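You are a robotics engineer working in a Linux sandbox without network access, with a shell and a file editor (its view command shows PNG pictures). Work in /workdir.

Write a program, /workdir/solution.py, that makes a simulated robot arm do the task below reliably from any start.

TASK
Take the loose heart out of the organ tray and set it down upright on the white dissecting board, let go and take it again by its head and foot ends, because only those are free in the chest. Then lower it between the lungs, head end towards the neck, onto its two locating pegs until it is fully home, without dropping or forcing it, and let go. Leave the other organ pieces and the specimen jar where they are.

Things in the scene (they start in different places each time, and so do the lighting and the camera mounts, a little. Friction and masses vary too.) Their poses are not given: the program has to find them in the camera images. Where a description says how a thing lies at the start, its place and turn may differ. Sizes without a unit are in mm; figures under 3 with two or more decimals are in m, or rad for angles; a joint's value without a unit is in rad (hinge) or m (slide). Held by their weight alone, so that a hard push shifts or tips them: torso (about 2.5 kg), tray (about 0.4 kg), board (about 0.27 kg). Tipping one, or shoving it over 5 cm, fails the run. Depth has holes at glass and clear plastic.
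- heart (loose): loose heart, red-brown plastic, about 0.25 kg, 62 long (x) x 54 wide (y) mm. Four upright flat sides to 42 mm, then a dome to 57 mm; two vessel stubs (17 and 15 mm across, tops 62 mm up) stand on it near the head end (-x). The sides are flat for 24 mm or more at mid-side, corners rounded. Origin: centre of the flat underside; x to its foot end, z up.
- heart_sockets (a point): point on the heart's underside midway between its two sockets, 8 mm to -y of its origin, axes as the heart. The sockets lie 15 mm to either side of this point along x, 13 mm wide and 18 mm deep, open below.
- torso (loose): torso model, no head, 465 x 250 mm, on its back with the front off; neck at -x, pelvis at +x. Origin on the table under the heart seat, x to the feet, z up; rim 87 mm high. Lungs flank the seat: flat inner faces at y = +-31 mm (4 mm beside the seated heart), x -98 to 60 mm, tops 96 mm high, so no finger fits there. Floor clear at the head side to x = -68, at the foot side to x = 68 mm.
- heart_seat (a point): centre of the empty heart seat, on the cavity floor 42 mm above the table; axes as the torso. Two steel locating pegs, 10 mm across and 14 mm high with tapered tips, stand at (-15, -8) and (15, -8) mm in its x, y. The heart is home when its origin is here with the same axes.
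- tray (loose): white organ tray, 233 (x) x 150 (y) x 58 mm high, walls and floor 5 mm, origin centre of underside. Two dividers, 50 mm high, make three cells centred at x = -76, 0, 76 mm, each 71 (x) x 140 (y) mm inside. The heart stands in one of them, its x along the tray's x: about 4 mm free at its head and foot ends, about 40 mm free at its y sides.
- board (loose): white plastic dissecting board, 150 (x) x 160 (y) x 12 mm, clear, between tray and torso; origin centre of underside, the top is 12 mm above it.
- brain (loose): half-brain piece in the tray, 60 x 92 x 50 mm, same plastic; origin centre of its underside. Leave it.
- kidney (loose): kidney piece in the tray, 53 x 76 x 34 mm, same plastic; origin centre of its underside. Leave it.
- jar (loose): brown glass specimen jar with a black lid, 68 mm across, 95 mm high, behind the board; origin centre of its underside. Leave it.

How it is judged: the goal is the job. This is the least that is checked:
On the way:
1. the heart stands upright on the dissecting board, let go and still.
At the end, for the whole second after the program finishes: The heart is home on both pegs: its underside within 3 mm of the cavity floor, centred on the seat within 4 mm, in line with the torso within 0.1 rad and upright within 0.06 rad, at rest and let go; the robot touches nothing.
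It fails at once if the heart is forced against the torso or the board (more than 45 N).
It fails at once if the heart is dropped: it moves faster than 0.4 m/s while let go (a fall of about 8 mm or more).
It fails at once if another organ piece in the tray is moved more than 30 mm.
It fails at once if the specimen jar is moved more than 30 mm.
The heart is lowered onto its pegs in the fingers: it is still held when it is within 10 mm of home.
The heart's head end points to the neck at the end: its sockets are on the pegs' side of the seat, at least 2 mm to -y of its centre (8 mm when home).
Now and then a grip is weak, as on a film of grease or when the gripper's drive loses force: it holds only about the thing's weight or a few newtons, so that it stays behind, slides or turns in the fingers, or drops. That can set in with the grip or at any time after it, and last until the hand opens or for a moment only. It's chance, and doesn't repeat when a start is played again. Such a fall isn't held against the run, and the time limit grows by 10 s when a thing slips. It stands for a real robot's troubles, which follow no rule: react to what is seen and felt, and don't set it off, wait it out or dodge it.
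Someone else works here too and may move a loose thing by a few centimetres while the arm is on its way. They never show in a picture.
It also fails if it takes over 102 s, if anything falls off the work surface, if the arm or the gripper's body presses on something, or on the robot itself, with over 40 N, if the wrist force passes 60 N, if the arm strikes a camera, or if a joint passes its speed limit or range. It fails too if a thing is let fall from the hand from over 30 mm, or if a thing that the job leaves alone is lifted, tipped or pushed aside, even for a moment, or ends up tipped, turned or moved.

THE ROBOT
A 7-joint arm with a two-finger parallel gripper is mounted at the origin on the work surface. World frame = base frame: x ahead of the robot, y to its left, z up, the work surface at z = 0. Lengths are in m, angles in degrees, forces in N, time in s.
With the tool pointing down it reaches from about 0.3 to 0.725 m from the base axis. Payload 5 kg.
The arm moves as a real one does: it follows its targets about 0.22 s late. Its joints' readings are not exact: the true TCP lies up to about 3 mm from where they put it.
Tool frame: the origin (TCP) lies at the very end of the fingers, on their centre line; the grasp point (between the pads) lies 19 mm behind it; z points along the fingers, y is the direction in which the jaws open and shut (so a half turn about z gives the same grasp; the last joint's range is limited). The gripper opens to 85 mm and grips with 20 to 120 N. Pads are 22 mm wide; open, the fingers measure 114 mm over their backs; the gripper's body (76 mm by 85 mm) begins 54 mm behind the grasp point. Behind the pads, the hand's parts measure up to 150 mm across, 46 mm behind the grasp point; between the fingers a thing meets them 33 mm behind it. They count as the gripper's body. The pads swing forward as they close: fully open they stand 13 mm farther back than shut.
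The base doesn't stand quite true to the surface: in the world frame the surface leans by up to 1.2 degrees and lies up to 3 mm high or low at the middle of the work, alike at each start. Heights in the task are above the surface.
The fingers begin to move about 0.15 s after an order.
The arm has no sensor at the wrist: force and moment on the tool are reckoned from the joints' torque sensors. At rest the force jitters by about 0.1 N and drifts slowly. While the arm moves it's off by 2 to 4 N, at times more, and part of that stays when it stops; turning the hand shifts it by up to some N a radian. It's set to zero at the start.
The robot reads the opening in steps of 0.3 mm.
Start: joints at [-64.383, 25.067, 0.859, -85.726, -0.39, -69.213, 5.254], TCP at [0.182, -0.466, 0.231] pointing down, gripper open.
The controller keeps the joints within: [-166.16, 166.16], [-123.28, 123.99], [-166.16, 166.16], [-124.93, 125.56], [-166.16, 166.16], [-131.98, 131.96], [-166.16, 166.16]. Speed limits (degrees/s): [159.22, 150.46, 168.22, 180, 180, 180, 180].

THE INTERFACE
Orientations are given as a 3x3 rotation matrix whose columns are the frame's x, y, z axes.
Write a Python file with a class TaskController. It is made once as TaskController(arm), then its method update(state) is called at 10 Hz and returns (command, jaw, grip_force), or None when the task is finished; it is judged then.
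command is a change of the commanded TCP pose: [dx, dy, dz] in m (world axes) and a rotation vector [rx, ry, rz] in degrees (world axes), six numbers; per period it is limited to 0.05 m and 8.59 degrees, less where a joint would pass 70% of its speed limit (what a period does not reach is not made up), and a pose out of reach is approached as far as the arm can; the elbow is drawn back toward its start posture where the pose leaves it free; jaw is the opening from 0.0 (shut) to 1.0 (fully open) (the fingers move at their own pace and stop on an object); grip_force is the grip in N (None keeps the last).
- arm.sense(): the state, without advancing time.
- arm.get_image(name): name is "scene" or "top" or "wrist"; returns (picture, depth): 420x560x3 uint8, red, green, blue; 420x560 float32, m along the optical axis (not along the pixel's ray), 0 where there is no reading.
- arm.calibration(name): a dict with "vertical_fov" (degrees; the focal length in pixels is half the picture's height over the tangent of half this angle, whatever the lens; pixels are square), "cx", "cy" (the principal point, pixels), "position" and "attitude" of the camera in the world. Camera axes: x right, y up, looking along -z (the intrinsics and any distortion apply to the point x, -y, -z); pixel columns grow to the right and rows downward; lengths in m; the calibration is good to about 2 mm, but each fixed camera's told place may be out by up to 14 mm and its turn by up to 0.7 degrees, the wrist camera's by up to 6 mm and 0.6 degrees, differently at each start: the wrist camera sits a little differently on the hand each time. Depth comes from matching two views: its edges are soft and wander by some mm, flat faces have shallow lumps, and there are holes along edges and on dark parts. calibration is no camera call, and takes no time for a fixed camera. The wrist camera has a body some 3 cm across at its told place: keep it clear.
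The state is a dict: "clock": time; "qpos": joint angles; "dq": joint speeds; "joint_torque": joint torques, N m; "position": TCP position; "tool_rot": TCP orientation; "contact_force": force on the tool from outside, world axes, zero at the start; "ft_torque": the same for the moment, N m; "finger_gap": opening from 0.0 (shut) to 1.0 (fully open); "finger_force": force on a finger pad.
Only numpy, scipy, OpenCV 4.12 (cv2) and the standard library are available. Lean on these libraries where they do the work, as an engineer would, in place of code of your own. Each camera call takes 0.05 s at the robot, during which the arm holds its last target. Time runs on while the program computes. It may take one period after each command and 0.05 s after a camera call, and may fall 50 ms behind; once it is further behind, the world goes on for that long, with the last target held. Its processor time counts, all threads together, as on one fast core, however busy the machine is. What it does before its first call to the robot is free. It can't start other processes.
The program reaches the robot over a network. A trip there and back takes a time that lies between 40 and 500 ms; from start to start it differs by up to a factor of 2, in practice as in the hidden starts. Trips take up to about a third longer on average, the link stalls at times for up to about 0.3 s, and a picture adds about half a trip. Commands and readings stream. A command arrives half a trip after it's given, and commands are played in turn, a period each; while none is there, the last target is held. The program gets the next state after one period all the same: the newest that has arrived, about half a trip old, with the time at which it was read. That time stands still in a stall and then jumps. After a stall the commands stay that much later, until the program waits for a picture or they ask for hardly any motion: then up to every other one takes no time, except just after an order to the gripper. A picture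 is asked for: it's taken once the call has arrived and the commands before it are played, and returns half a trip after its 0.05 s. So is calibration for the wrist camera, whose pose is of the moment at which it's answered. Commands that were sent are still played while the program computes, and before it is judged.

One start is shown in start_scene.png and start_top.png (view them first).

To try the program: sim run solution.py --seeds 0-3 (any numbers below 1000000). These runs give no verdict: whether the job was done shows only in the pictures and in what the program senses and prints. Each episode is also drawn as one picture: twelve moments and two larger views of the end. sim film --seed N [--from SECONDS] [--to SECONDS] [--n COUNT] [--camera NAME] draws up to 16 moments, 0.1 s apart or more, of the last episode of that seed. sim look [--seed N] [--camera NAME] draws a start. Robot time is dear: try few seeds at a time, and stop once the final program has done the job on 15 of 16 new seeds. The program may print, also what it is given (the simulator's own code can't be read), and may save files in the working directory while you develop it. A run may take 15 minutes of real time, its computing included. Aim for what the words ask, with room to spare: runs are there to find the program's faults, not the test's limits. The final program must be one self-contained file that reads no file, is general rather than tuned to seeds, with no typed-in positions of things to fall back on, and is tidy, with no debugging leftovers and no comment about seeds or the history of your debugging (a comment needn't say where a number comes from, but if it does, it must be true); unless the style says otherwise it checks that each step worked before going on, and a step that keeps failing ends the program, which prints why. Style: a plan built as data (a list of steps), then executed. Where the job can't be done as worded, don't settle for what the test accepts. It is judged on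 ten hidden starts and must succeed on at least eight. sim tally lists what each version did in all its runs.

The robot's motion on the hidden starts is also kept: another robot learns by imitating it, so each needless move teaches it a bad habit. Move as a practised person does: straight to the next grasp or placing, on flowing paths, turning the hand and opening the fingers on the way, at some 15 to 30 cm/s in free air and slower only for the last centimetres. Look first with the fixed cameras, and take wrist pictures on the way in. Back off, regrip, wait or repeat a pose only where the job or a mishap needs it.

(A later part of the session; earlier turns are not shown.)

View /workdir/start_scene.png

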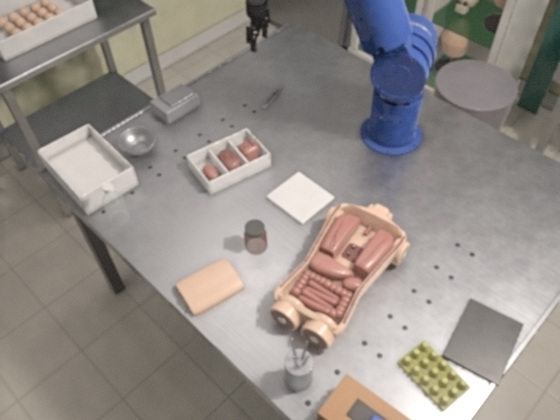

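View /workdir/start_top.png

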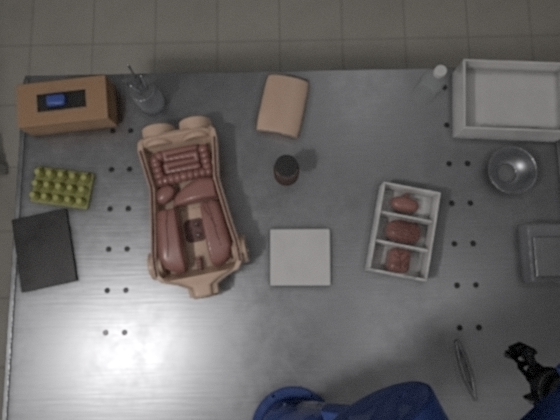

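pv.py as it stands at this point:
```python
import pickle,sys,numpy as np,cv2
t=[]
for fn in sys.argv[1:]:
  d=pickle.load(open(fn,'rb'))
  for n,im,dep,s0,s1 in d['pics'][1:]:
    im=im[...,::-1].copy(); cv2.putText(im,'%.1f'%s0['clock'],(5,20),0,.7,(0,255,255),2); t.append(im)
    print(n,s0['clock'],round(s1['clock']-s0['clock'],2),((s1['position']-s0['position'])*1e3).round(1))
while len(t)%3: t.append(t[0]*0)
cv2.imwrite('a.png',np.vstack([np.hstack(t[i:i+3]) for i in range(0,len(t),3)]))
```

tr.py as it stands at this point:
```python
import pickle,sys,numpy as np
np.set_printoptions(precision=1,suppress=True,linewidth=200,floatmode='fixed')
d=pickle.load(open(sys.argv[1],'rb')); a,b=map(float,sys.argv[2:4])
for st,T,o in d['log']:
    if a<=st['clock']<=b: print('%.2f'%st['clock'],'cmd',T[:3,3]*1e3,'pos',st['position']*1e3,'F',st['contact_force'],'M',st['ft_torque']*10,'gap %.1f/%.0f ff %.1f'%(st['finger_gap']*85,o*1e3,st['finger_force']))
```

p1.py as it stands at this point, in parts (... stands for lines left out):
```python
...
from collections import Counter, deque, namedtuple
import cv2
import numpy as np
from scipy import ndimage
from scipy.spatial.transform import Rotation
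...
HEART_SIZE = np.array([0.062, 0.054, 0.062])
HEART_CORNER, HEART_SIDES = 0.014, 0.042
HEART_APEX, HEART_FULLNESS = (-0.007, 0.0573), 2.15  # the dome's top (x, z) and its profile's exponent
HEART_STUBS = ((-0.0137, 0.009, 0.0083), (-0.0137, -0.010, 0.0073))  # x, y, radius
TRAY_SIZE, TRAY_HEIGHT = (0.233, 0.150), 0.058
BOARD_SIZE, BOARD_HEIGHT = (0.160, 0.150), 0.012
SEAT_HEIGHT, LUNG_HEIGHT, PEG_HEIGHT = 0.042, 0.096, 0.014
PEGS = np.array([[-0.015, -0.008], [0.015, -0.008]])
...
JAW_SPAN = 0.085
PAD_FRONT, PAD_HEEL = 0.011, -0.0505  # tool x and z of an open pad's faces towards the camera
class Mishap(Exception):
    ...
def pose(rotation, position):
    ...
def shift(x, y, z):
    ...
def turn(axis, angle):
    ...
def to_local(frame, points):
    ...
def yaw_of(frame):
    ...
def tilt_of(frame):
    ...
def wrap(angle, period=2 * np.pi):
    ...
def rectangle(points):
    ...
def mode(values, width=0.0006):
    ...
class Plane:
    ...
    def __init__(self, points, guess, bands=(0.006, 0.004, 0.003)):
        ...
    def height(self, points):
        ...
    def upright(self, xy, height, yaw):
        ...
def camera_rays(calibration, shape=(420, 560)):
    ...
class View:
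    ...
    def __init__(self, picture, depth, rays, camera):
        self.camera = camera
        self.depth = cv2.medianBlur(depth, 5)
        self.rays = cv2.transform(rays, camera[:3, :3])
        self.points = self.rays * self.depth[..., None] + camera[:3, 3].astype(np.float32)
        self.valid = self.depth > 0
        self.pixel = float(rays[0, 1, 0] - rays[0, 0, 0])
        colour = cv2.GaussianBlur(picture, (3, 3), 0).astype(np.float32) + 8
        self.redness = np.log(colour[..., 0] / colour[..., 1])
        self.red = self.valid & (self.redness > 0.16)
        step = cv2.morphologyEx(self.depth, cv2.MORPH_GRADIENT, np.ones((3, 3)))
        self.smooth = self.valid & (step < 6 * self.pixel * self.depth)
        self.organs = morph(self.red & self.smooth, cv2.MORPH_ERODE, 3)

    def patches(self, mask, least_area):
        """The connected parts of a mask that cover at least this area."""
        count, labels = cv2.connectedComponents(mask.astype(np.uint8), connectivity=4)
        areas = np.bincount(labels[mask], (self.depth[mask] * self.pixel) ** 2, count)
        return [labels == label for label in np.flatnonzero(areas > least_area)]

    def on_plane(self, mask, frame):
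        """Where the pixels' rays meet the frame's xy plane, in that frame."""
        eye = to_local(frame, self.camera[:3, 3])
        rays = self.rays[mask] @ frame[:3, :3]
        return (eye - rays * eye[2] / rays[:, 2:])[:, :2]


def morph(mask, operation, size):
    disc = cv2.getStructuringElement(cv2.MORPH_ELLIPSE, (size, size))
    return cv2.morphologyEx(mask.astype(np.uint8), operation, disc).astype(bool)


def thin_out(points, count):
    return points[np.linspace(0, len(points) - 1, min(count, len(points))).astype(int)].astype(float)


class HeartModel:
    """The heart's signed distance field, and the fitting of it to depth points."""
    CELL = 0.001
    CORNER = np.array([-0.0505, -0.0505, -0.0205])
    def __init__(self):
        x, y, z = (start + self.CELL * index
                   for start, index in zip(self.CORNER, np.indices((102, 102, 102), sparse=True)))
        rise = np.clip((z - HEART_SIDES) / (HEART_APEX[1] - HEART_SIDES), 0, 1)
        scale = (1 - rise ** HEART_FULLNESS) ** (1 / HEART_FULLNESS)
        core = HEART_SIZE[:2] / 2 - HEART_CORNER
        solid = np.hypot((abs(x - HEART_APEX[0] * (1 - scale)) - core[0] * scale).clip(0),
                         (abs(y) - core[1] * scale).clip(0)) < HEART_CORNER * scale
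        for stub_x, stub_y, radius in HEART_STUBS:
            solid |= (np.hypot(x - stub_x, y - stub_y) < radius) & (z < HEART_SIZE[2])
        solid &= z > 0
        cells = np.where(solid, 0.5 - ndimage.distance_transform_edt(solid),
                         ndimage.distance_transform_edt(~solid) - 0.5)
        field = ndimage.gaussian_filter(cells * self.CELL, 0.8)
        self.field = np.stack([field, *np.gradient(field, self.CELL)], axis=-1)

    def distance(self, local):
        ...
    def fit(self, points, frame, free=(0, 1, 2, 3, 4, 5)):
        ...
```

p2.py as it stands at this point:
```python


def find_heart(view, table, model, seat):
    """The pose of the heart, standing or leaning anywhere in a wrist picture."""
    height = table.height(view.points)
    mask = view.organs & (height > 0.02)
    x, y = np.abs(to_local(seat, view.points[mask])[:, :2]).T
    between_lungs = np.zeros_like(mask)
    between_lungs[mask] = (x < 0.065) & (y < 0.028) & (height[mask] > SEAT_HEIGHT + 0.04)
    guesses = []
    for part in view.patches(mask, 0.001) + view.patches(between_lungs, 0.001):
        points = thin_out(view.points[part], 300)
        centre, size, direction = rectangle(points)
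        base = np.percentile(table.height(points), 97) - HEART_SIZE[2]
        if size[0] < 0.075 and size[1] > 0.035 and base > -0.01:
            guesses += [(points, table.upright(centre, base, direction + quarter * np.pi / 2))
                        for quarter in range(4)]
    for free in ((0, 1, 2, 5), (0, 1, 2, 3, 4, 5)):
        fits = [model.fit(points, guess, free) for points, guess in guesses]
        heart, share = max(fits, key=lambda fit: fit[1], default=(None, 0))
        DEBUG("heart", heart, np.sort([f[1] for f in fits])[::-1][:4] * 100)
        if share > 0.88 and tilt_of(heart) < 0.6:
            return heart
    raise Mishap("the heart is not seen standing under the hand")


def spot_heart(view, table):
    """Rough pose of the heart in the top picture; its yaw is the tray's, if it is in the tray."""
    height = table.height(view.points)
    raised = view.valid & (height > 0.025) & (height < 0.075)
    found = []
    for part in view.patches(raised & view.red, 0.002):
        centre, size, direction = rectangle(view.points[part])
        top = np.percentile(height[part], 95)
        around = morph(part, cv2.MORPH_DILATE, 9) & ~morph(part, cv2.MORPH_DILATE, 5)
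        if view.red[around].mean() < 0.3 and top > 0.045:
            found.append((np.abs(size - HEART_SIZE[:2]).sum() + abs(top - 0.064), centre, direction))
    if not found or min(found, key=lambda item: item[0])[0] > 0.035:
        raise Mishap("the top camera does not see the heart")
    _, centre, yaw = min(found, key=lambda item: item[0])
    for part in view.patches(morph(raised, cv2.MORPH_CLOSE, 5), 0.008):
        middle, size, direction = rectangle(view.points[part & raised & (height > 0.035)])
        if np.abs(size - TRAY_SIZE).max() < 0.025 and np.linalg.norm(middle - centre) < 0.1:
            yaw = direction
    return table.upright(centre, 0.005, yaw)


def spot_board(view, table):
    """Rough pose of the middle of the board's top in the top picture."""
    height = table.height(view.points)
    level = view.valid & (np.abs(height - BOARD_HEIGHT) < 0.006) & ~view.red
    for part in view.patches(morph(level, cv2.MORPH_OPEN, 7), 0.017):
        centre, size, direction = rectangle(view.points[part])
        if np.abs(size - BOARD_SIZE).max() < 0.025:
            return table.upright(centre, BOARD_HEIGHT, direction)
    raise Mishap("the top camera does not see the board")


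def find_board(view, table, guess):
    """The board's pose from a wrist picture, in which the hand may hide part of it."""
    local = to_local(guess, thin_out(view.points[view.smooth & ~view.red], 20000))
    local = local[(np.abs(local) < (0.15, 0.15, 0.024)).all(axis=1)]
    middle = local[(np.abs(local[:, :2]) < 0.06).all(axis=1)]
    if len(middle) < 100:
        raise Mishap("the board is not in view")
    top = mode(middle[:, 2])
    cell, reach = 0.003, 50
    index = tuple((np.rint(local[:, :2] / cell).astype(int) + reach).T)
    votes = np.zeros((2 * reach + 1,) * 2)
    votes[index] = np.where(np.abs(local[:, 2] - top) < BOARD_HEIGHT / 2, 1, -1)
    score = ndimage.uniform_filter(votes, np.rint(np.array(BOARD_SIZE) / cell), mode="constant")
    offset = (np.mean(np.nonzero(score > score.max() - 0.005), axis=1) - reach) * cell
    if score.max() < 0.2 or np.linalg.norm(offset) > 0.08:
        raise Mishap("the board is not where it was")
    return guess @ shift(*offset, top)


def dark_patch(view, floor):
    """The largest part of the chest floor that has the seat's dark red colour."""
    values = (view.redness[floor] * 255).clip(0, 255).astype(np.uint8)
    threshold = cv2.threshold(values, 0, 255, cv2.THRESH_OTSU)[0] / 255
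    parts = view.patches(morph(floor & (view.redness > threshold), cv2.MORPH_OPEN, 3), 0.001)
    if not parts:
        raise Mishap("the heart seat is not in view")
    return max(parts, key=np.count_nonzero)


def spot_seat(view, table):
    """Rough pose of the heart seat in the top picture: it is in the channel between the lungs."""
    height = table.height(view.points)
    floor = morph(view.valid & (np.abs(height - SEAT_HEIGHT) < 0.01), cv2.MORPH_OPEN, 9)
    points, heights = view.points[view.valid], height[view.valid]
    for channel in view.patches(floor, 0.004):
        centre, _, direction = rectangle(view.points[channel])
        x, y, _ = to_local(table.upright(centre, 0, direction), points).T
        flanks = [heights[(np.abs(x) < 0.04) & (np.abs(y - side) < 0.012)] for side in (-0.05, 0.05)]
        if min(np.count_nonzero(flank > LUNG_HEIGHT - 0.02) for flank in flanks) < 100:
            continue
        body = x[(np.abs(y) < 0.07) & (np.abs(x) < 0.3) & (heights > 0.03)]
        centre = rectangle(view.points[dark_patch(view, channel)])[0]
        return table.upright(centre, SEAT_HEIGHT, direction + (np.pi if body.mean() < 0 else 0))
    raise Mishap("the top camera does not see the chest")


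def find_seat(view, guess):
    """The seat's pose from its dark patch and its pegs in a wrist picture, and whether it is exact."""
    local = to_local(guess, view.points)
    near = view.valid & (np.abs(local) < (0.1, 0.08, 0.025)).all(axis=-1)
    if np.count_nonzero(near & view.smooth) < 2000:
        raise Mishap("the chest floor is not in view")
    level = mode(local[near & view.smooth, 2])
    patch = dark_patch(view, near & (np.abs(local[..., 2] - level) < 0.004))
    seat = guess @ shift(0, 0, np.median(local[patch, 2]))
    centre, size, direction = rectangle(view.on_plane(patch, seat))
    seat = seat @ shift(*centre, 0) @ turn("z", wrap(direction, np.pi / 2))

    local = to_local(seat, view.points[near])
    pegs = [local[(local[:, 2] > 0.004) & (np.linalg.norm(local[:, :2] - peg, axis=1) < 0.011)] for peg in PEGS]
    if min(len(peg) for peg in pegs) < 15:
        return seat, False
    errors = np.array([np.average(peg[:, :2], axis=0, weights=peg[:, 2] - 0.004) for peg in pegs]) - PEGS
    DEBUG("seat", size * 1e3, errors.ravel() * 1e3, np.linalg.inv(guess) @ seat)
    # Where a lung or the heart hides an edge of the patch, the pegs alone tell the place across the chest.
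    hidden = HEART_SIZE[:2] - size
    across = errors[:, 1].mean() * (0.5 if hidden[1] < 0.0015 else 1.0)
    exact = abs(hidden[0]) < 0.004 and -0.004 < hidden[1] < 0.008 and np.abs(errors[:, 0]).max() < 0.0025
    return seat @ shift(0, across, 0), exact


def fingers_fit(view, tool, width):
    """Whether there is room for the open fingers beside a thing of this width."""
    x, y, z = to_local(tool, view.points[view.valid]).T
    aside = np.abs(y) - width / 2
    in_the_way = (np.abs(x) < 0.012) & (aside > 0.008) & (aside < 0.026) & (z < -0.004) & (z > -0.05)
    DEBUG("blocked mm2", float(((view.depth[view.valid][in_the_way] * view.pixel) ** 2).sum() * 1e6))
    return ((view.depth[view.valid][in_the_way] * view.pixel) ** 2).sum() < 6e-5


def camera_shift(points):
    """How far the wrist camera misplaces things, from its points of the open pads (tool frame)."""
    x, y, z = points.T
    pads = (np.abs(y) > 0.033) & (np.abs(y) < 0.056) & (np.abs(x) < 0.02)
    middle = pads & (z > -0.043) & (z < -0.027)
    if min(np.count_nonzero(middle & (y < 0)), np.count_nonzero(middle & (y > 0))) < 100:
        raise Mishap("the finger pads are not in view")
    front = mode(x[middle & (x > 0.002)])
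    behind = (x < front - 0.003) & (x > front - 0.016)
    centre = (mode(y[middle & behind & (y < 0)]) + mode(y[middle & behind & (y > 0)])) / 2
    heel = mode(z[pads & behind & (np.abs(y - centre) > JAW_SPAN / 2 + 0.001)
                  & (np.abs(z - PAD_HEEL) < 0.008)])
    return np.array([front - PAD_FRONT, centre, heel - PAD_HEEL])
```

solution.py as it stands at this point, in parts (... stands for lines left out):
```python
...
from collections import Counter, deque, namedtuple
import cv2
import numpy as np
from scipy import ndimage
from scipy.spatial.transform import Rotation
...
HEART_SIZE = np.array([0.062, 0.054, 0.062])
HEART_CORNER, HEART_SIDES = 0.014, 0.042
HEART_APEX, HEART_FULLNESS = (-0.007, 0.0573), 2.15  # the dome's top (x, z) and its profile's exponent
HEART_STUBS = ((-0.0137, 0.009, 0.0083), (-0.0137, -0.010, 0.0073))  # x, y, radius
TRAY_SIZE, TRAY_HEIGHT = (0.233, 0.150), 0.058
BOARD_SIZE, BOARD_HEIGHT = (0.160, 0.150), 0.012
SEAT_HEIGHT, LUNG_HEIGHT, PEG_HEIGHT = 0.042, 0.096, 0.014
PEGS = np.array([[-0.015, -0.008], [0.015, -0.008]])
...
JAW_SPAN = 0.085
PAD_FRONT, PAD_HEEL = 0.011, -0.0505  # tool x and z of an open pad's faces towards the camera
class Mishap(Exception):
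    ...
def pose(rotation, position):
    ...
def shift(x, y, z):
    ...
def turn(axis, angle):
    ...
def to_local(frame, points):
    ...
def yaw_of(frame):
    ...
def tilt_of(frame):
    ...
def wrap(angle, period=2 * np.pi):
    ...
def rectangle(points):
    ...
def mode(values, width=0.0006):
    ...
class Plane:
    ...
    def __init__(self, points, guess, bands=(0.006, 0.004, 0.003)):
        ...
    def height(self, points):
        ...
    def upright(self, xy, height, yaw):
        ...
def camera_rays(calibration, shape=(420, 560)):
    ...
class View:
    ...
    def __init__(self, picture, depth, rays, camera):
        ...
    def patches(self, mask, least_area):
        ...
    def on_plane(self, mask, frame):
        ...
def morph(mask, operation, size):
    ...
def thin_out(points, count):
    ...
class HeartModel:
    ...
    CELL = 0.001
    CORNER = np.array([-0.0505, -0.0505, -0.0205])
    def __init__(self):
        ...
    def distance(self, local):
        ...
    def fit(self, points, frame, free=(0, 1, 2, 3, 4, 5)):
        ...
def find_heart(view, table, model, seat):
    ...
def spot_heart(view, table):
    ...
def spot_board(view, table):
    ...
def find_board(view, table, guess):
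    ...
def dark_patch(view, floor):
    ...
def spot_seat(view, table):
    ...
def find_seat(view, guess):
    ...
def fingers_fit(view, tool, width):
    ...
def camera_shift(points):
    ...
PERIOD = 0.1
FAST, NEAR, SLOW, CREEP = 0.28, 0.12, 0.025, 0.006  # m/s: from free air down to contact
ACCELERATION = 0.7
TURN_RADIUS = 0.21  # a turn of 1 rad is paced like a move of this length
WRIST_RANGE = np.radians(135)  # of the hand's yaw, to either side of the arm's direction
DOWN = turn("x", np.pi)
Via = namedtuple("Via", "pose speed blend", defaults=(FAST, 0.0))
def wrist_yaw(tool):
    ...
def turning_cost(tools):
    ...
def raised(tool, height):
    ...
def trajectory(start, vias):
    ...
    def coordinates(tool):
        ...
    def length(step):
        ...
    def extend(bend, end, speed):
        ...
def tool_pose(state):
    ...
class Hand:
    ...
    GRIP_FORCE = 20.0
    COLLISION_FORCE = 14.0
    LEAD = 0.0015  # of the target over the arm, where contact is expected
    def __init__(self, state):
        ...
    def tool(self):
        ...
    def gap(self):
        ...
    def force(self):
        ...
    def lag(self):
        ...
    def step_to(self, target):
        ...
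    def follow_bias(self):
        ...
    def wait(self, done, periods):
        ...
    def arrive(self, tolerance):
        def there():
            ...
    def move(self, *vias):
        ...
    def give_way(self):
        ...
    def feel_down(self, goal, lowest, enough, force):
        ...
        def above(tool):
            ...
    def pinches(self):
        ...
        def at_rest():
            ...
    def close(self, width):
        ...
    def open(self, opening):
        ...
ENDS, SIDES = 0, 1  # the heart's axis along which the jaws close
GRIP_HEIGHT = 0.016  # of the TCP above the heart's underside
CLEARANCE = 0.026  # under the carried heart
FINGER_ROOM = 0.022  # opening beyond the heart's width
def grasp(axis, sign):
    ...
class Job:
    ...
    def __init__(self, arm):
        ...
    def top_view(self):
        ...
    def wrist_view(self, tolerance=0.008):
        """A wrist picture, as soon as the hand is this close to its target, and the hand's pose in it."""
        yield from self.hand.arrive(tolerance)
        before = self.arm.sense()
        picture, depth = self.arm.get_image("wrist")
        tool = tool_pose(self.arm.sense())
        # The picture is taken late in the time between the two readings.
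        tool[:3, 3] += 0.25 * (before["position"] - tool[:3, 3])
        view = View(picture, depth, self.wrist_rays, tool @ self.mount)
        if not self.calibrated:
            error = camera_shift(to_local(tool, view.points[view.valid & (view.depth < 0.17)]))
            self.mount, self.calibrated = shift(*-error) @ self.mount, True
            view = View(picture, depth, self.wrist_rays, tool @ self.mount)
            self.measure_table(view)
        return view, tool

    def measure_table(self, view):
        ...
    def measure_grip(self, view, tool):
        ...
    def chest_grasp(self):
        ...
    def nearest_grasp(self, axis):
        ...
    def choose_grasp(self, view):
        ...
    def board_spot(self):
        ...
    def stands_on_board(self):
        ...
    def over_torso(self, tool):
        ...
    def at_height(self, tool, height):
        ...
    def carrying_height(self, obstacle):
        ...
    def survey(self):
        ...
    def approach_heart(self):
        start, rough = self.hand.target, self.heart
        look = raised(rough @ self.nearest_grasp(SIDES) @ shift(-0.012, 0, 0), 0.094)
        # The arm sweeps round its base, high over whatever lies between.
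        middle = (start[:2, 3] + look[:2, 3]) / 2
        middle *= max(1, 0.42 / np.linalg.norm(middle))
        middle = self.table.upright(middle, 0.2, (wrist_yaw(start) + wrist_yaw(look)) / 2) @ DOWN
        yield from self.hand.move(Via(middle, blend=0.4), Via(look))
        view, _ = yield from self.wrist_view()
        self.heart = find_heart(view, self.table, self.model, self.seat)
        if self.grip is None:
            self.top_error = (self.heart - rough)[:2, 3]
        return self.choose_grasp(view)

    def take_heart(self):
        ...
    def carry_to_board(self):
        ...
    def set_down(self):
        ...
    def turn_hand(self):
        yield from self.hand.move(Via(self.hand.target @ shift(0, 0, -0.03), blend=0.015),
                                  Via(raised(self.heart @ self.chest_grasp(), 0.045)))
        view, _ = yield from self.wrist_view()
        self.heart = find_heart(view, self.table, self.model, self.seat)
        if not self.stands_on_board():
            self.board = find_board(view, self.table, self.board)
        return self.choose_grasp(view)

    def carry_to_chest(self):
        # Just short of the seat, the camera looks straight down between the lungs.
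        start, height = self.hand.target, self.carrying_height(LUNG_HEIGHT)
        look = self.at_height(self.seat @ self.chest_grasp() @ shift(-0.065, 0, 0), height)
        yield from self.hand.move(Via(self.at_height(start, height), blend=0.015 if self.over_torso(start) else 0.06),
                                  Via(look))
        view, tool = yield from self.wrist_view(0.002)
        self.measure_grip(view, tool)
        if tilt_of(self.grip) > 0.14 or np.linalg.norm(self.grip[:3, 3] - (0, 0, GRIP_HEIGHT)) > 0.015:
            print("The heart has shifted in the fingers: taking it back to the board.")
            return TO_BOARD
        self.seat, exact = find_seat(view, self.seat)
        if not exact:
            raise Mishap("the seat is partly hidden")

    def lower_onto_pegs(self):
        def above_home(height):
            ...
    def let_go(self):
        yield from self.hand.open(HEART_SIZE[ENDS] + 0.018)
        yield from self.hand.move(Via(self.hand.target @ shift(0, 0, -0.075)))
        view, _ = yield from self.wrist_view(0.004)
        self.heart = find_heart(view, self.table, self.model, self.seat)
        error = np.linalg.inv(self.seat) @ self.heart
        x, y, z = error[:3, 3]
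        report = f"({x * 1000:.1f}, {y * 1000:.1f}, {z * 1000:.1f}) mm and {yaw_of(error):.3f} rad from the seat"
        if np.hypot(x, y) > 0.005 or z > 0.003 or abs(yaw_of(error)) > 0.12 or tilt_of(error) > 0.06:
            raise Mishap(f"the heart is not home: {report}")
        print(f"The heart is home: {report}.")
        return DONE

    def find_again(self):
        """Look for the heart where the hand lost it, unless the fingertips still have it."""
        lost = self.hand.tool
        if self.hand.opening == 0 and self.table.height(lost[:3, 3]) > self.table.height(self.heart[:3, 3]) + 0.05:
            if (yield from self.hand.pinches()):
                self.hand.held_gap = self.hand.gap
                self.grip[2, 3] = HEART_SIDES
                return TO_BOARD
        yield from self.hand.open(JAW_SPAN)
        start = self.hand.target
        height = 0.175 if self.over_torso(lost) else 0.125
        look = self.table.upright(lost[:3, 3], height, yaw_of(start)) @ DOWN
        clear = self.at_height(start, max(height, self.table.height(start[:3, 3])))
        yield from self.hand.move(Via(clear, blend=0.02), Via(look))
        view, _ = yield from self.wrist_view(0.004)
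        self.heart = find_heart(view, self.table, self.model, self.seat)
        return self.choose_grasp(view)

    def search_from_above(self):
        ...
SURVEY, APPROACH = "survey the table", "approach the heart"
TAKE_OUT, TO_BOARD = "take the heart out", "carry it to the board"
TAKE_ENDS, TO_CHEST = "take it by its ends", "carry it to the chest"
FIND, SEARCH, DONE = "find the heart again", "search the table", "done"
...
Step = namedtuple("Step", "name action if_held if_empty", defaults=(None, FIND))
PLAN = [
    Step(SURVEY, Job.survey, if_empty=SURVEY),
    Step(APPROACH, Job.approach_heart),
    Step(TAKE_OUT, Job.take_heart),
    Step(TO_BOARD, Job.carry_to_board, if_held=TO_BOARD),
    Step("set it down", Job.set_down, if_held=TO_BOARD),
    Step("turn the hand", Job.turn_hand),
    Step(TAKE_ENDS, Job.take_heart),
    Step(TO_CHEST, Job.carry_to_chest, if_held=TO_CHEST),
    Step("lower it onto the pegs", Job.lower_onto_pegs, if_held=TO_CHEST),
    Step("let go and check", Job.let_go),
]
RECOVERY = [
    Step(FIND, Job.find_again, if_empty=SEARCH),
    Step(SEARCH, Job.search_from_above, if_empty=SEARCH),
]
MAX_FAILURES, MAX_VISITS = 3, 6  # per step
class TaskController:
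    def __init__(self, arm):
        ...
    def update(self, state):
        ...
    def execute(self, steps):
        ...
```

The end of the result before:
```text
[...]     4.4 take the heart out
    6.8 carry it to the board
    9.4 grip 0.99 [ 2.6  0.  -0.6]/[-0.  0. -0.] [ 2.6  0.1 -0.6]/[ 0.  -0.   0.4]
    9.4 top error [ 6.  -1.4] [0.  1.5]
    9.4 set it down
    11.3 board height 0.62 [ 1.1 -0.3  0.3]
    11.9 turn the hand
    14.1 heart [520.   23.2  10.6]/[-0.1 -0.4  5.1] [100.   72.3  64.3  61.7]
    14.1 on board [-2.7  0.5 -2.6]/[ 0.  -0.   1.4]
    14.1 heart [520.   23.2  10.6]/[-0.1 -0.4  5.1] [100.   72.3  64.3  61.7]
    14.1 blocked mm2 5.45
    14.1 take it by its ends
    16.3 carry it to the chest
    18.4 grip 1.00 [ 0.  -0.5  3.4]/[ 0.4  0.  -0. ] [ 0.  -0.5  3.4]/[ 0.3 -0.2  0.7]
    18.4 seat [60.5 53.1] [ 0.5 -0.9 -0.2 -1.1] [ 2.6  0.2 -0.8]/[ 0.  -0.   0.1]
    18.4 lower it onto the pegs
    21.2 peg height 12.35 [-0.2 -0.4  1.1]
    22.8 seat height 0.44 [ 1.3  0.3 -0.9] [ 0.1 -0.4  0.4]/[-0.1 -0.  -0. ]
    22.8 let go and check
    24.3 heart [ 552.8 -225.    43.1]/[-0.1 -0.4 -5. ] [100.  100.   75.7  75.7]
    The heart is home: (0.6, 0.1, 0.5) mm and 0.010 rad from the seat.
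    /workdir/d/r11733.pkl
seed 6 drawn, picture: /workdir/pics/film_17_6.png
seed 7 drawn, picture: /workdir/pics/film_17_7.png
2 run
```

```bash
cd /workdir; python3 pv.py d/r10044.pkl;  python3 tr.py d/r10045.pkl 13.8 15.6; python3 tr.py d/r11733.pkl 13.4 14.9; python3 tr.py d/r10044.pkl 2.2 5.1
```

View /workdir/a.png

```text
wrist 2.8 0.28 [ 5.4  0.7 -0.3]
wrist 7.475 0.28 [-0.   1.1  0.2]
wrist 11.9667 0.28 [-3.6 -0.6  0.1]
wrist 16.0417 0.26 [-0.4  2.3 -0.6]
wrist 17.1917 0.27 [1.  0.3 0.6]
wrist 24.5583 0.33 [-0.1  0.6  3.6]
13.84 cmd [531.4  88.4  69.7] pos [535.0  89.1  69.3] F [ 3.2  5.9 -2.2] M [2.6 0.8 5.4] gap 85.1/85 ff 0.0
13.94 cmd [531.5  88.4  71.1] pos [534.8  89.1  70.2] F [ 2.4  4.9 -3.0] M [3.0 1.1 4.2] gap 85.1/85 ff 0.0
14.02 cmd [531.6  88.3  72.3] pos [534.7  89.1  71.0] F [ 2.8  4.3 -1.6] M [2.0 0.2 4.0] gap 85.1/85 ff 0.0
14.15 cmd [531.6  88.3  73.1] pos [534.8  89.2  72.8] F [ 2.1  3.2 -0.9] M [ 1.6 -0.0  2.6] gap 85.1/85 ff 0.0
14.24 cmd [531.7  88.3  73.6] pos [534.9  89.2  74.1] F [ 2.6  3.1 -0.8] M [ 1.5 -0.3  3.0] gap 85.1/85 ff 0.0
14.34 cmd [531.7  88.3  73.8] pos [535.0  89.2  75.5] F [ 0.0  1.3 -0.8] M [1.0 0.3 0.2] gap 85.1/85 ff 0.0
14.42 cmd [531.7  88.3  73.8] pos [535.0  89.1  76.5] F [-0.5  1.3 -1.5] M [ 1.5  0.4 -0.3] gap 85.1/85 ff 0.0
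14.53 cmd [531.7  88.3  73.8] pos [535.2  88.9  77.8] F [-1.2  1.3 -2.0] M [ 1.9  0.5 -1.0] gap 85.1/85 ff 0.0
14.63 cmd [531.7  88.3  73.8] pos [535.3  88.7  78.8] F [-0.7  1.9 -1.6] M [ 1.9  0.2 -0.8] gap 85.1/85 ff 0.0
14.75 cmd [531.4  88.7  70.9] pos [535.3  88.7  79.5] F [-0.6  1.1 -0.9] M [ 1.2  0.1 -0.8] gap 85.1/84 ff 0.0
15.22 cmd [530.9  89.6  62.2] pos [531.6  89.5  74.1] F [-1.3  0.3 -0.0] M [ 0.0  0.4 -0.9] gap 85.1/84 ff 0.0
15.33 cmd [530.8  89.9  48.5] pos [531.0  87.9  73.7] F [-1.3  0.5 -0.4] M [ 0.5  0.3 -1.2] gap 85.1/84 ff 0.0
15.43 cmd [530.9  89.9  37.3] pos [530.8  87.3  73.6] F [-1.0  0.5 -0.0] M [ 0.2  0.3 -1.0] gap 85.1/84 ff 0.0
15.53 cmd [531.0  90.0  28.5] pos [530.1  87.1  72.6] F [-1.2  0.2 -0.1] M [ 0.3  0.4 -0.9] gap 84.2/84 ff 0.0
13.43 cmd [522.5  22.9  73.6] pos [525.2  23.3  71.8] F [-1.0  0.7  0.2] M [1.1 1.1 0.6] gap 85.1/85 ff 0.0
13.53 cmd [522.6  22.9  74.1] pos [525.4  23.4  73.1] F [-0.6  0.4  0.6] M [0.7 0.4 0.3] gap 85.1/85 ff 0.0
13.62 cmd [522.6  22.9  74.2] pos [525.6  23.4  74.3] F [-0.5  0.6  0.3] M [0.6 0.5 0.4] gap 85.1/85 ff 0.0
13.73 cmd [522.6  22.9  74.2] pos [525.7  23.4  75.7] F [-1.2 -0.0 -0.8] M [ 0.2  2.0 -0.2] gap 85.1/85 ff 0.0
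13.82 cmd [522.6  22.9  74.2] pos [525.9  23.3  76.9] F [0.1 0.2 0.2] M [ 0.2 -0.2  0.1] gap 85.1/85 ff 0.0
13.93 cmd [522.6  22.9  74.2] pos [526.1  23.1  78.1] F [-0.7 -0.8 -1.2] M [-0.4  1.6 -0.6] gap 85.1/85 ff 0.0
14.03 cmd [522.6  22.9  74.2] pos [526.2  22.9  79.1] F [ 1.2 -0.0 -1.5] M [ 0.7 -0.4  0.5] gap 85.1/85 ff 0.0
14.13 cmd [521.8  23.0  71.4] pos [526.3  22.8  79.7] F [ 0.5 -1.3 -2.0] M [-0.5  0.6 -0.5] gap 85.1/84 ff 0.0
14.76 cmd [520.2  23.2  62.9] pos [520.6  22.6  72.7] F [-0.1 -2.2 -1.4] M [-2.0  0.8 -1.0] gap 85.1/84 ff 0.0
14.86 cmd [519.7  23.3  49.4] pos [520.9  21.9  73.8] F [-0.1 -2.8 -1.3] M [-2.5  0.9 -1.4] gap 85.1/84 ff 0.0
2.20 cmd [ 540.0 -230.2  130.5] pos [ 451.7 -286.5  174.2] F [-9.3 -0.9 -1.4] M [-2.0 16.2  3.6] gap 85.1/85 ff 0.0
2.30 cmd [ 547.6 -225.2  127.1] pos [ 472.8 -272.5  165.3] F [-11.3  -1.1  -0.7] M [-2.3 19.5  4.6] gap 85.1/85 ff 0.0
2.40 cmd [ 550.2 -223.5  125.9] pos [ 493.7 -258.7  156.1] F [-10.5  -2.8  -2.5] M [-6.1 18.5  4.3] gap 85.1/85 ff 0.0
2.50 cmd [ 550.2 -223.5  125.9] pos [ 512.9 -245.7  147.4] F [-9.7 -3.9 -2.6] M [-8.2 17.2  3.8] gap 85.1/85 ff 0.0
2.60 cmd [ 550.2 -223.5  125.9] pos [ 529.3 -235.9  139.3] F [-8.9 -3.8 -1.2] M [-7.4 15.8  3.9] gap 85.1/85 ff 0.0
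2.69 cmd [ 550.2 -223.5  125.9] pos [ 539.6 -229.9  132.8] F [-9.6 -4.4 -1.2] M [-8.3 17.0  4.3] gap 85.1/85 ff 0.0
2.80 cmd [ 550.6 -223.7  123.1] pos [ 546.7 -225.3  128.2] F [-10.1  -5.0  -1.6] M [-9.1 17.8  4.5] gap 85.1/76 ff 0.0
3.17 cmd [ 551.6 -224.2  114.6] pos [ 551.3 -225.6  127.5] F [-8.5 -4.3 -1.8] M [-7.9 14.7  3.5] gap 85.1/76 ff 0.0
3.27 cmd [ 553.3 -225.1  100.5] pos [ 550.7 -224.8  126.9] F [-8.5 -4.3 -1.0] M [-8.0 14.6  3.5] gap 85.1/76 ff 0.0
3.37 cmd [ 555.1 -225.9   80.7] pos [ 550.9 -223.8  126.4] F [-8.8 -5.0 -1.0] M [-9.0 15.1  3.8] gap 85.1/76 ff 0.0
3.48 cmd [ 556.0 -226.2   59.8] pos [ 549.9 -223.6  124.6] F [-9.2 -4.3  0.0] M [-7.5 16.1  4.1] gap 76.1/76 ff 0.0
3.57 cmd [ 556.2 -226.1   44.4] pos [ 549.9 -224.6  119.8] F [-10.6  -3.8   0.2] M [-6.6 18.0  4.6] gap 76.1/76 ff 0.0
3.67 cmd [ 556.3 -226.0   33.4] pos [ 554.2 -226.2  109.2] F [-10.9  -4.1  -0.4] M [-7.4 18.6  4.8] gap 76.1/76 ff 0.0
3.77 cmd [ 556.4 -226.0   24.9] pos [ 557.4 -226.3   93.4] F [-10.1  -5.1  -0.5] M [-9.1 17.6  4.5] gap 76.1/76 ff 0.0
3.88 cmd [ 556.4 -226.0   22.0] pos [ 557.5 -225.4   74.0] F [-10.7  -5.2  -0.6] M [-9.0 18.5  4.8] gap 76.1/76 ff 0.0
3.95 cmd [ 556.4 -226.0   22.0] pos [ 557.2 -225.0   60.4] F [-11.4  -4.5  -0.4] M [-7.7 19.4  5.3] gap 76.1/76 ff 0.0
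4.07 cmd [ 556.4 -226.0   22.0] pos [ 556.9 -225.5   43.5] F [-11.2  -2.9  -0.1] M [-4.8 19.1  5.3] gap 76.1/76 ff 0.0
4.17 cmd [ 556.4 -226.0   22.0] pos [ 556.5 -225.7   33.2] F [-10.6  -3.0  -0.4] M [-5.1 17.9  5.0] gap 76.1/76 ff 0.0
4.28 cmd [ 556.4 -226.0   22.0] pos [ 556.3 -226.3   26.9] F [-9.5 -3.5 -0.5] M [-6.0 16.3  4.4] gap 76.1/0 ff 0.0
4.38 cmd [ 556.4 -226.0   22.0] pos [ 556.3 -227.3   24.7] F [-10.0  -3.7  -1.3] M [-6.7 17.4  4.6] gap 76.1/0 ff 0.0
4.47 cmd [ 556.4 -226.0   22.0] pos [ 555.9 -227.0   23.8] F [-9.8 -3.9 -1.1] M [-7.3 16.8  4.4] gap 76.1/0 ff 0.0
4.56 cmd [ 556.4 -226.0   22.0] pos [ 555.3 -226.4   23.1] F [-9.7 -4.2 -0.9] M [-7.6 16.9  4.5] gap 76.1/0 ff 0.0
4.66 cmd [ 556.4 -226.0   22.0] pos [ 554.2 -225.8   22.1] F [-10.1  -4.4  -0.9] M [-8.1 17.5  4.6] gap 66.8/0 ff 0.0
4.78 cmd [ 556.4 -226.0   22.0] pos [ 554.6 -225.8   22.0] F [-10.9  -4.7   1.0] M [-8.4 19.2  4.6] gap 53.2/0 ff 21.3
4.88 cmd [ 556.4 -226.0   22.0] pos [ 555.6 -226.1   22.2] F [-10.6  -4.4  -4.1] M [-8.1 18.3  5.0] gap 52.9/0 ff 22.0
4.97 cmd [ 556.4 -226.0   25.5] pos [ 555.8 -226.1   22.2] F [-10.8  -4.2  -4.2] M [-8.1 18.7  5.0] gap 52.9/0 ff 22.0
5.08 cmd [ 556.4 -226.0   35.7] pos [ 556.1 -226.1   22.2] F [-10.8  -4.4  -4.2] M [-8.2 18.7  4.9] gap 52.9/0 ff 22.0
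```

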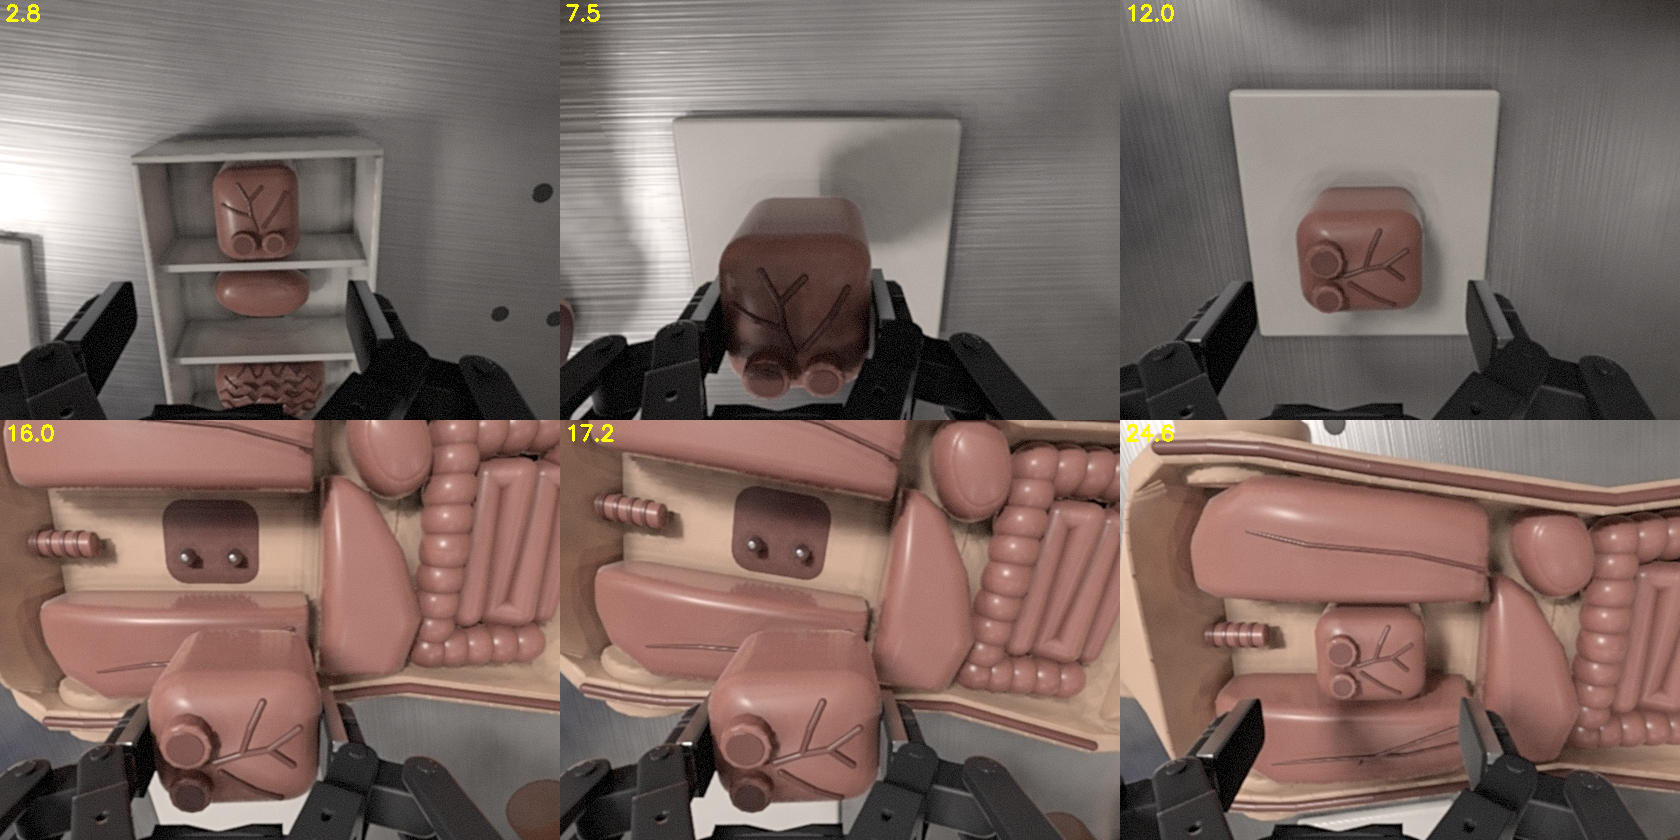

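```bash
cd /workdir; cat > t4.py <<'E'
exec(open('p1.py').read()+open('p2.py').read())
import pickle,glob,sys
np.set_printoptions(precision=1,suppress=True)
def DEBUG(*a): pass
T=[];dp=dark_patch
def dark_patch(v,floor):
    p=dp(v,floor); g=cv2.cvtColor((v.redness*300).clip(0,255).astype('u1'),cv2.COLOR_GRAY2BGR); o=g.copy(); o[floor,0]=255;o[p,2]=255
    r,c=np.argwhere(floor).mean(0).astype(int); k=45 if floor.sum()<5000 else 170
    f=lambda a:cv2.resize(a[max(0,r-k//2):max(0,r-k//2)+k,max(0,c-k):c+k] if k>50 else a[r-k:r+k,c-k//2:c+k//2].transpose(1,0,2),(400,200),interpolation=cv2.INTER_NEAREST)
    T.append(np.vstack([f(g),f(o)])); return p
for fn in sorted(glob.glob('d/c*.pkl')):
    d=pickle.load(open(fn,'rb')); im,dep,c=d['top']
    v=View(im,dep,camera_rays(c),pose(c['attitude'],c['position']))
    P=v.points; v.valid&=(P[...,0]>.2)&(P[...,0]<.95)&(abs(P[...,1])<.6)&(abs(P[...,2])<.16)
    Q=thin_out(P[v.valid],5000); print(spot_seat(v,Plane(Q,np.median(Q[:,2]),(.02,.01,.005,.004)))[:3,3]*1e3)
for fn,i,dx in (('r10044',4,.025),('r10045',4,0),('r11733',4,0),('r11734',4,0)):
    d=pickle.load(open('d/%s.pkl'%fn,'rb')); n,im,dep,s0,s1=d['pics'][i]
    v=View(im,dep,d['wr'],pose(s1['tool_rot'],s1['position'])@d['mount'])
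    s,e=find_seat(v,d['seat']@shift(dx,0,0)); print(to_local(d['seat'],s[:3,3])*1e3,e)
cv2.imwrite('a.png',np.vstack([np.hstack(T[:4]),np.hstack(T[4:])]))
E
python3 t4.py
```

View /workdir/a.png

```text
[504.5 308.7  53.7]
[514.5 220.   48.5]
[ 479.9 -304.9   49.5]
[ 554.5 -205.1   35.1]
[20.4  3.8 -0.3] False
[ 0.  -0.4 -0.1] True
[ 0.2 -0.3 -0.2] True
[ 0.2  0.2 -0.1] True
```

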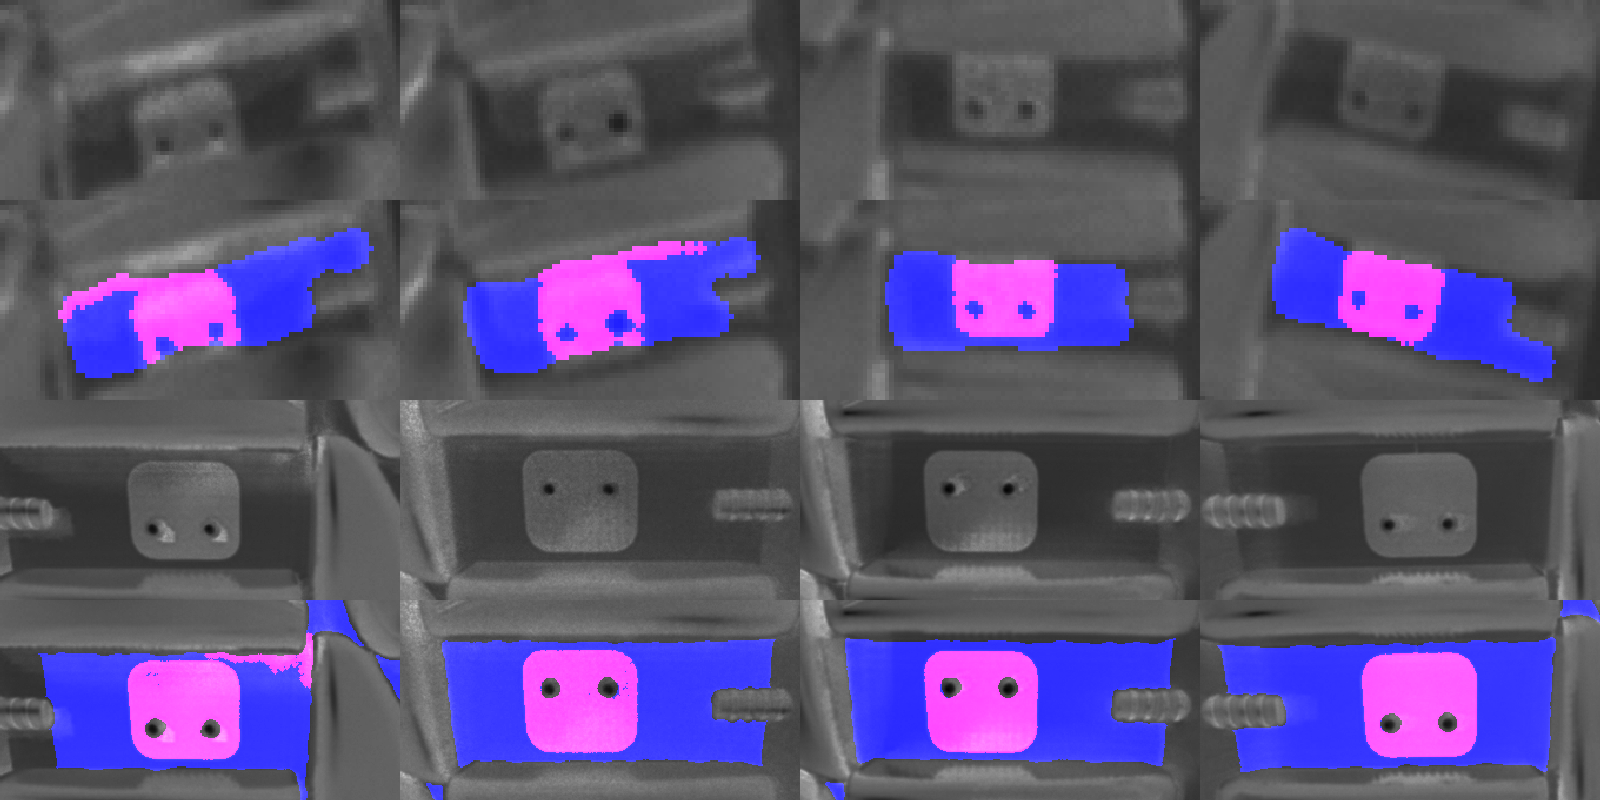

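```bash
cd /workdir; python3 - <<'E'
s=open('p1.py').read()
s=s.replace('''        self.rays = cv2.transform(rays, camera[:3, :3])
        self.points = self.rays * self.depth[..., None] + camera[:3, 3].astype(np.float32)
''','''        self.points = cv2.transform(rays * self.depth[..., None], camera[:3])
''').replace('''        self.pixel = float(rays[0, 1, 0] - rays[0, 0, 0])
''','''        self.corner, self.pixel = rays[0, 0, :2], float(rays[0, 1, 0] - rays[0, 0, 0])
''').replace('''        self.redness = np.log(colour[..., 0] / colour[..., 1])
        self.red = self.valid & (self.redness > 0.16)
''','''        self.brightness = np.log(colour[..., 1])
        self.red = self.valid & (colour[..., 0] > 1.175 * colour[..., 1])
''')
a=s.index('    def on_plane'); b=s.index('def morph')
s=s[:a]+'''    def sample(self, layer, points):
        """The values of a layer of the picture at a grid of world points."""
        local = to_local(self.camera, points)
        pixels = (local[..., :2] / -local[..., 2:] - self.corner) / (self.pixel, -self.pixel)
        return cv2.remap(layer.astype(np.float32), pixels.astype(np.float32), None, cv2.INTER_LINEAR)


'''+s[b:]
s=s.replace('''def thin_out''','''def outline_distance(x, y, scale=1.0):
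    """Signed distance to the heart's footprint, scaled about its centre."""
    core = (HEART_SIZE[:2] / 2 - HEART_CORNER)
    return np.hypot((abs(x) - core[0] * scale).clip(0), (abs(y) - core[1] * scale).clip(0)) - HEART_CORNER * scale


def thin_out''').replace("(HEART_SIZE[:2] / 2 - HEART_CORNER)\n","HEART_SIZE[:2] / 2 - HEART_CORNER\n")
a=s.index('        core = HEART_SIZE[:2] / 2 - HEART_CORNER\n        solid'); b=s.index('        for stub_x')
s=s[:a]+'        solid = outline_distance(x - HEART_APEX[0] * (1 - scale), y, scale) < 0\n'+s[b:]
open('p1.py','w').write(s)
s=open('p2.py').read()
a=s.index('def dark_patch'); b=s.index('def spot_seat')
s=s[:a]+'''def match_seat(view, floor, guess, yaws):
    """Move a pose on the chest floor onto the dark patch, shaped like the heart, that marks the seat."""
    cell, reach, half = 0.001, 110, 40
    x, y = (np.indices((2 * reach + 1,) * 2) - reach) * cell
    grid = np.stack([x, y, 0 * x], axis=-1) @ guess[:3, :3].T + guess[:3, 3]
    seen = view.sample(floor, grid) > 0.5
    edges = np.stack(np.gradient(view.sample(view.brightness, grid)), axis=-1) * seen[..., None]
    x, y = (np.indices((2 * half + 1,) * 2) - half) * cell
    scores = []
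    for yaw in yaws:
        distance = outline_distance(x * np.cos(yaw) + y * np.sin(yaw), y * np.cos(yaw) - x * np.sin(yaw))
        template = np.stack(np.gradient(np.tanh(distance / 0.0015)), axis=-1)
        scores.append(cv2.matchTemplate(edges, template.astype(np.float32), cv2.TM_CCORR))
    if np.max(scores) <= 0:
        raise Mishap("the heart seat is not in view")
    index, *place = ndimage.center_of_mass((np.array(scores) / np.max(scores) - 0.85).clip(0))
    offset = (np.array(place) - reach + half) * cell
    return guess @ shift(*offset, 0) @ turn("z", np.interp(index, range(len(yaws)), yaws))


'''+s[b:]
s=s.replace('''        centre = rectangle(view.points[dark_patch(view, channel)])[0]
        return table.upright(centre, SEAT_HEIGHT, direction + (np.pi if body.mean() < 0 else 0))''','''        guess = table.upright(centre, SEAT_HEIGHT, direction + (np.pi if body.mean() < 0 else 0))
        return match_seat(view, channel, guess, yaws=[0.0])''')
a=s.index('    level = mode(local[near & view.smooth, 2])'); b=s.index('def fingers_fit')
s=s[:a]+'''    level = mode(local[near & view.smooth, 2])
    floor = near & (np.abs(local[..., 2] - level) < 0.004)
    seat = match_seat(view, floor, guess @ shift(0, 0, level), yaws=np.radians(np.arange(-16, 17, 2)))
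    local = to_local(seat, view.points[near])
    local = local[outline_distance(local[:, 0], local[:, 1]) < 0]
    pegs = [local[(local[:, 2] > 0.005) & (np.linalg.norm(local[:, :2] - peg, axis=1) < 0.011)] for peg in PEGS]
    if min(len(peg) for peg in pegs) < 15:
        return seat, False
    errors = np.array([np.average(peg[:, :2], axis=0, weights=peg[:, 2] - 0.005) for peg in pegs]) - PEGS
    DEBUG("seat", errors.ravel() * 1e3, np.linalg.inv(guess) @ seat, np.median(local[:, 2]) * 1e3)
    return seat @ shift(*errors.mean(axis=0) / 3, np.median(local[:, 2])), np.abs(errors).max() < 0.0025


'''+s[b:]
s=s.replace('"""The seat\'s pose from its dark patch and its pegs in a wrist picture, and whether it is exact."""','"""The seat\'s pose in a wrist picture, and whether both pegs are seen where that pose puts them."""')
open('p2.py','w').write(s)
s=open('p3.py').read()
s=s.replace('''        self.seat, exact = find_seat(view, self.seat)
        if not exact:
            raise Mishap("the seat is partly hidden")''','''        self.seat, confirmed = find_seat(view, self.seat)
        if not confirmed:
            raise Mishap("the pegs are not seen on the seat")''')
s=s.replace('''0.045)))
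        view, _ = yield from self.wrist_view()''','''0.045)))
        view, _ = yield from self.wrist_view(0.004)''').replace("0.25 * (before","0.35 * (before")
open('p3.py','w').write(s)
E
cat > t4.py <<'E'
exec(open('p1.py').read()+open('p2.py').read())
import pickle,glob,sys,time
np.set_printoptions(precision=1,suppress=True)
def F(a):
    if isinstance(a,np.ndarray) and a.shape==(4,4): return '%s/%s'%(a[:3,3]*1e3,Rotation.from_matrix(a[:3,:3]).as_rotvec(degrees=True))
    return '%.2f'%a if isinstance(a,float) else str(a)
def DEBUG(*a): print('   ',*map(F,a))
for fn in sorted(glob.glob('d/c*.pkl')):
    d=pickle.load(open(fn,'rb')); im,dep,c=d['top']
    v=View(im,dep,camera_rays(c),pose(c['attitude'],c['position']))
    P=v.points; v.valid&=(P[...,0]>.2)&(P[...,0]<.95)&(abs(P[...,1])<.6)&(abs(P[...,2])<.16)
    Q=thin_out(P[v.valid],5000); print(F(spot_seat(v,Plane(Q,np.median(Q[:,2]),(.02,.01,.005,.004)))))
for fn in glob.glob('d/r*.pkl'):
    d=pickle.load(open(fn,'rb'))
    if len(d['pics'])<6: continue
    n,im,dep,s0,s1=d['pics'][-2]
    if n!='wrist' or s1['finger_gap']>.8: continue
    t=time.process_time();v=View(im,dep,d['wr'],pose(s1['tool_rot'],s1['position'])@d['mount'])
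    s,e=find_seat(v,d['seat']@shift(.025,-.02,.003)@turn('z',.06)); print(F(np.linalg.inv(d['seat'])@s),e,time.process_time()-t)
for fn in glob.glob('d/e*.pkl'):
    g=None
    for tag,im,dep,c,st in pickle.load(open(fn,'rb'))[1][3:]:
        v=View(im,dep,camera_rays(c),pose(c['attitude'],c['position']))
        g=pose(np.eye(3),(.52,.2,.042))@turn('z',-.15) if st['position'][1]>0 else pose(np.eye(3),(.56,-.21,.042))@turn('z',.15)
        s,e=find_seat(v,g); print(tag,F(s),e)
E
python3 t4.py
```

```text
[482.6 301.8  53.5]/[  0.2  -0.6 -10.4]
[533.4 209.3  48.8]/[ 0.2 -1.  -8.9]
[ 481.2 -301.3   49.5]/[-0.4 -0.6 -0.9]
[ 553.1 -200.    35.1]/[ 0.5 -0.6 10.8]
    seat [ 0.2 -0.4 -0.6 -0.5] [-23.1  21.1  -3.5]/[-0.   0.  -3.8] 0.31
[ 0.6 -0.5 -0.2]/[-0.  -0.  -0.4] True 0.3021438599999997
    seat [ 0.2 -0.5 -0.1 -0.4] [-23.5  20.5  -3.6]/[ 0.   0.  -3.9] 0.34
[ 0.3 -1.1 -0.2]/[ 0.  -0.  -0.4] True 0.8055879890000002
    seat [ 0.3  0.5 -0.3  0.7] [-23.6  21.3  -3.4]/[ 0.   0.  -3.9] 0.36
[ 0.2 -0.  -0. ]/[ 0.   0.  -0.5] True 0.3455465019999995
    seat [ 0.2  0.5 -0.3 -0. ] [-23.6  21.1  -3.4]/[-0. -0. -3.] 0.38
[ 0.2 -0.3  0. ]/[-0.  -0.   0.4] True 0.28903883200000013
Traceback (most recent call last):
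  File "/workdir/t4.py", line 19, in <module>
    s,e=find_seat(v,d['seat']@shift(.025,-.02,.003)@turn('z',.06)); print(F(np.linalg.inv(d['seat'])@s),e,time.process_time()-t)
        ~~~~~~~~~^^^^^^^^^^^^^^^^^^^^^^^^^^^^^^^^^^^^^^^^^^^^^^^^^
  File "<string>", line 322, in find_seat
Mishap: the chest floor is not in view
```

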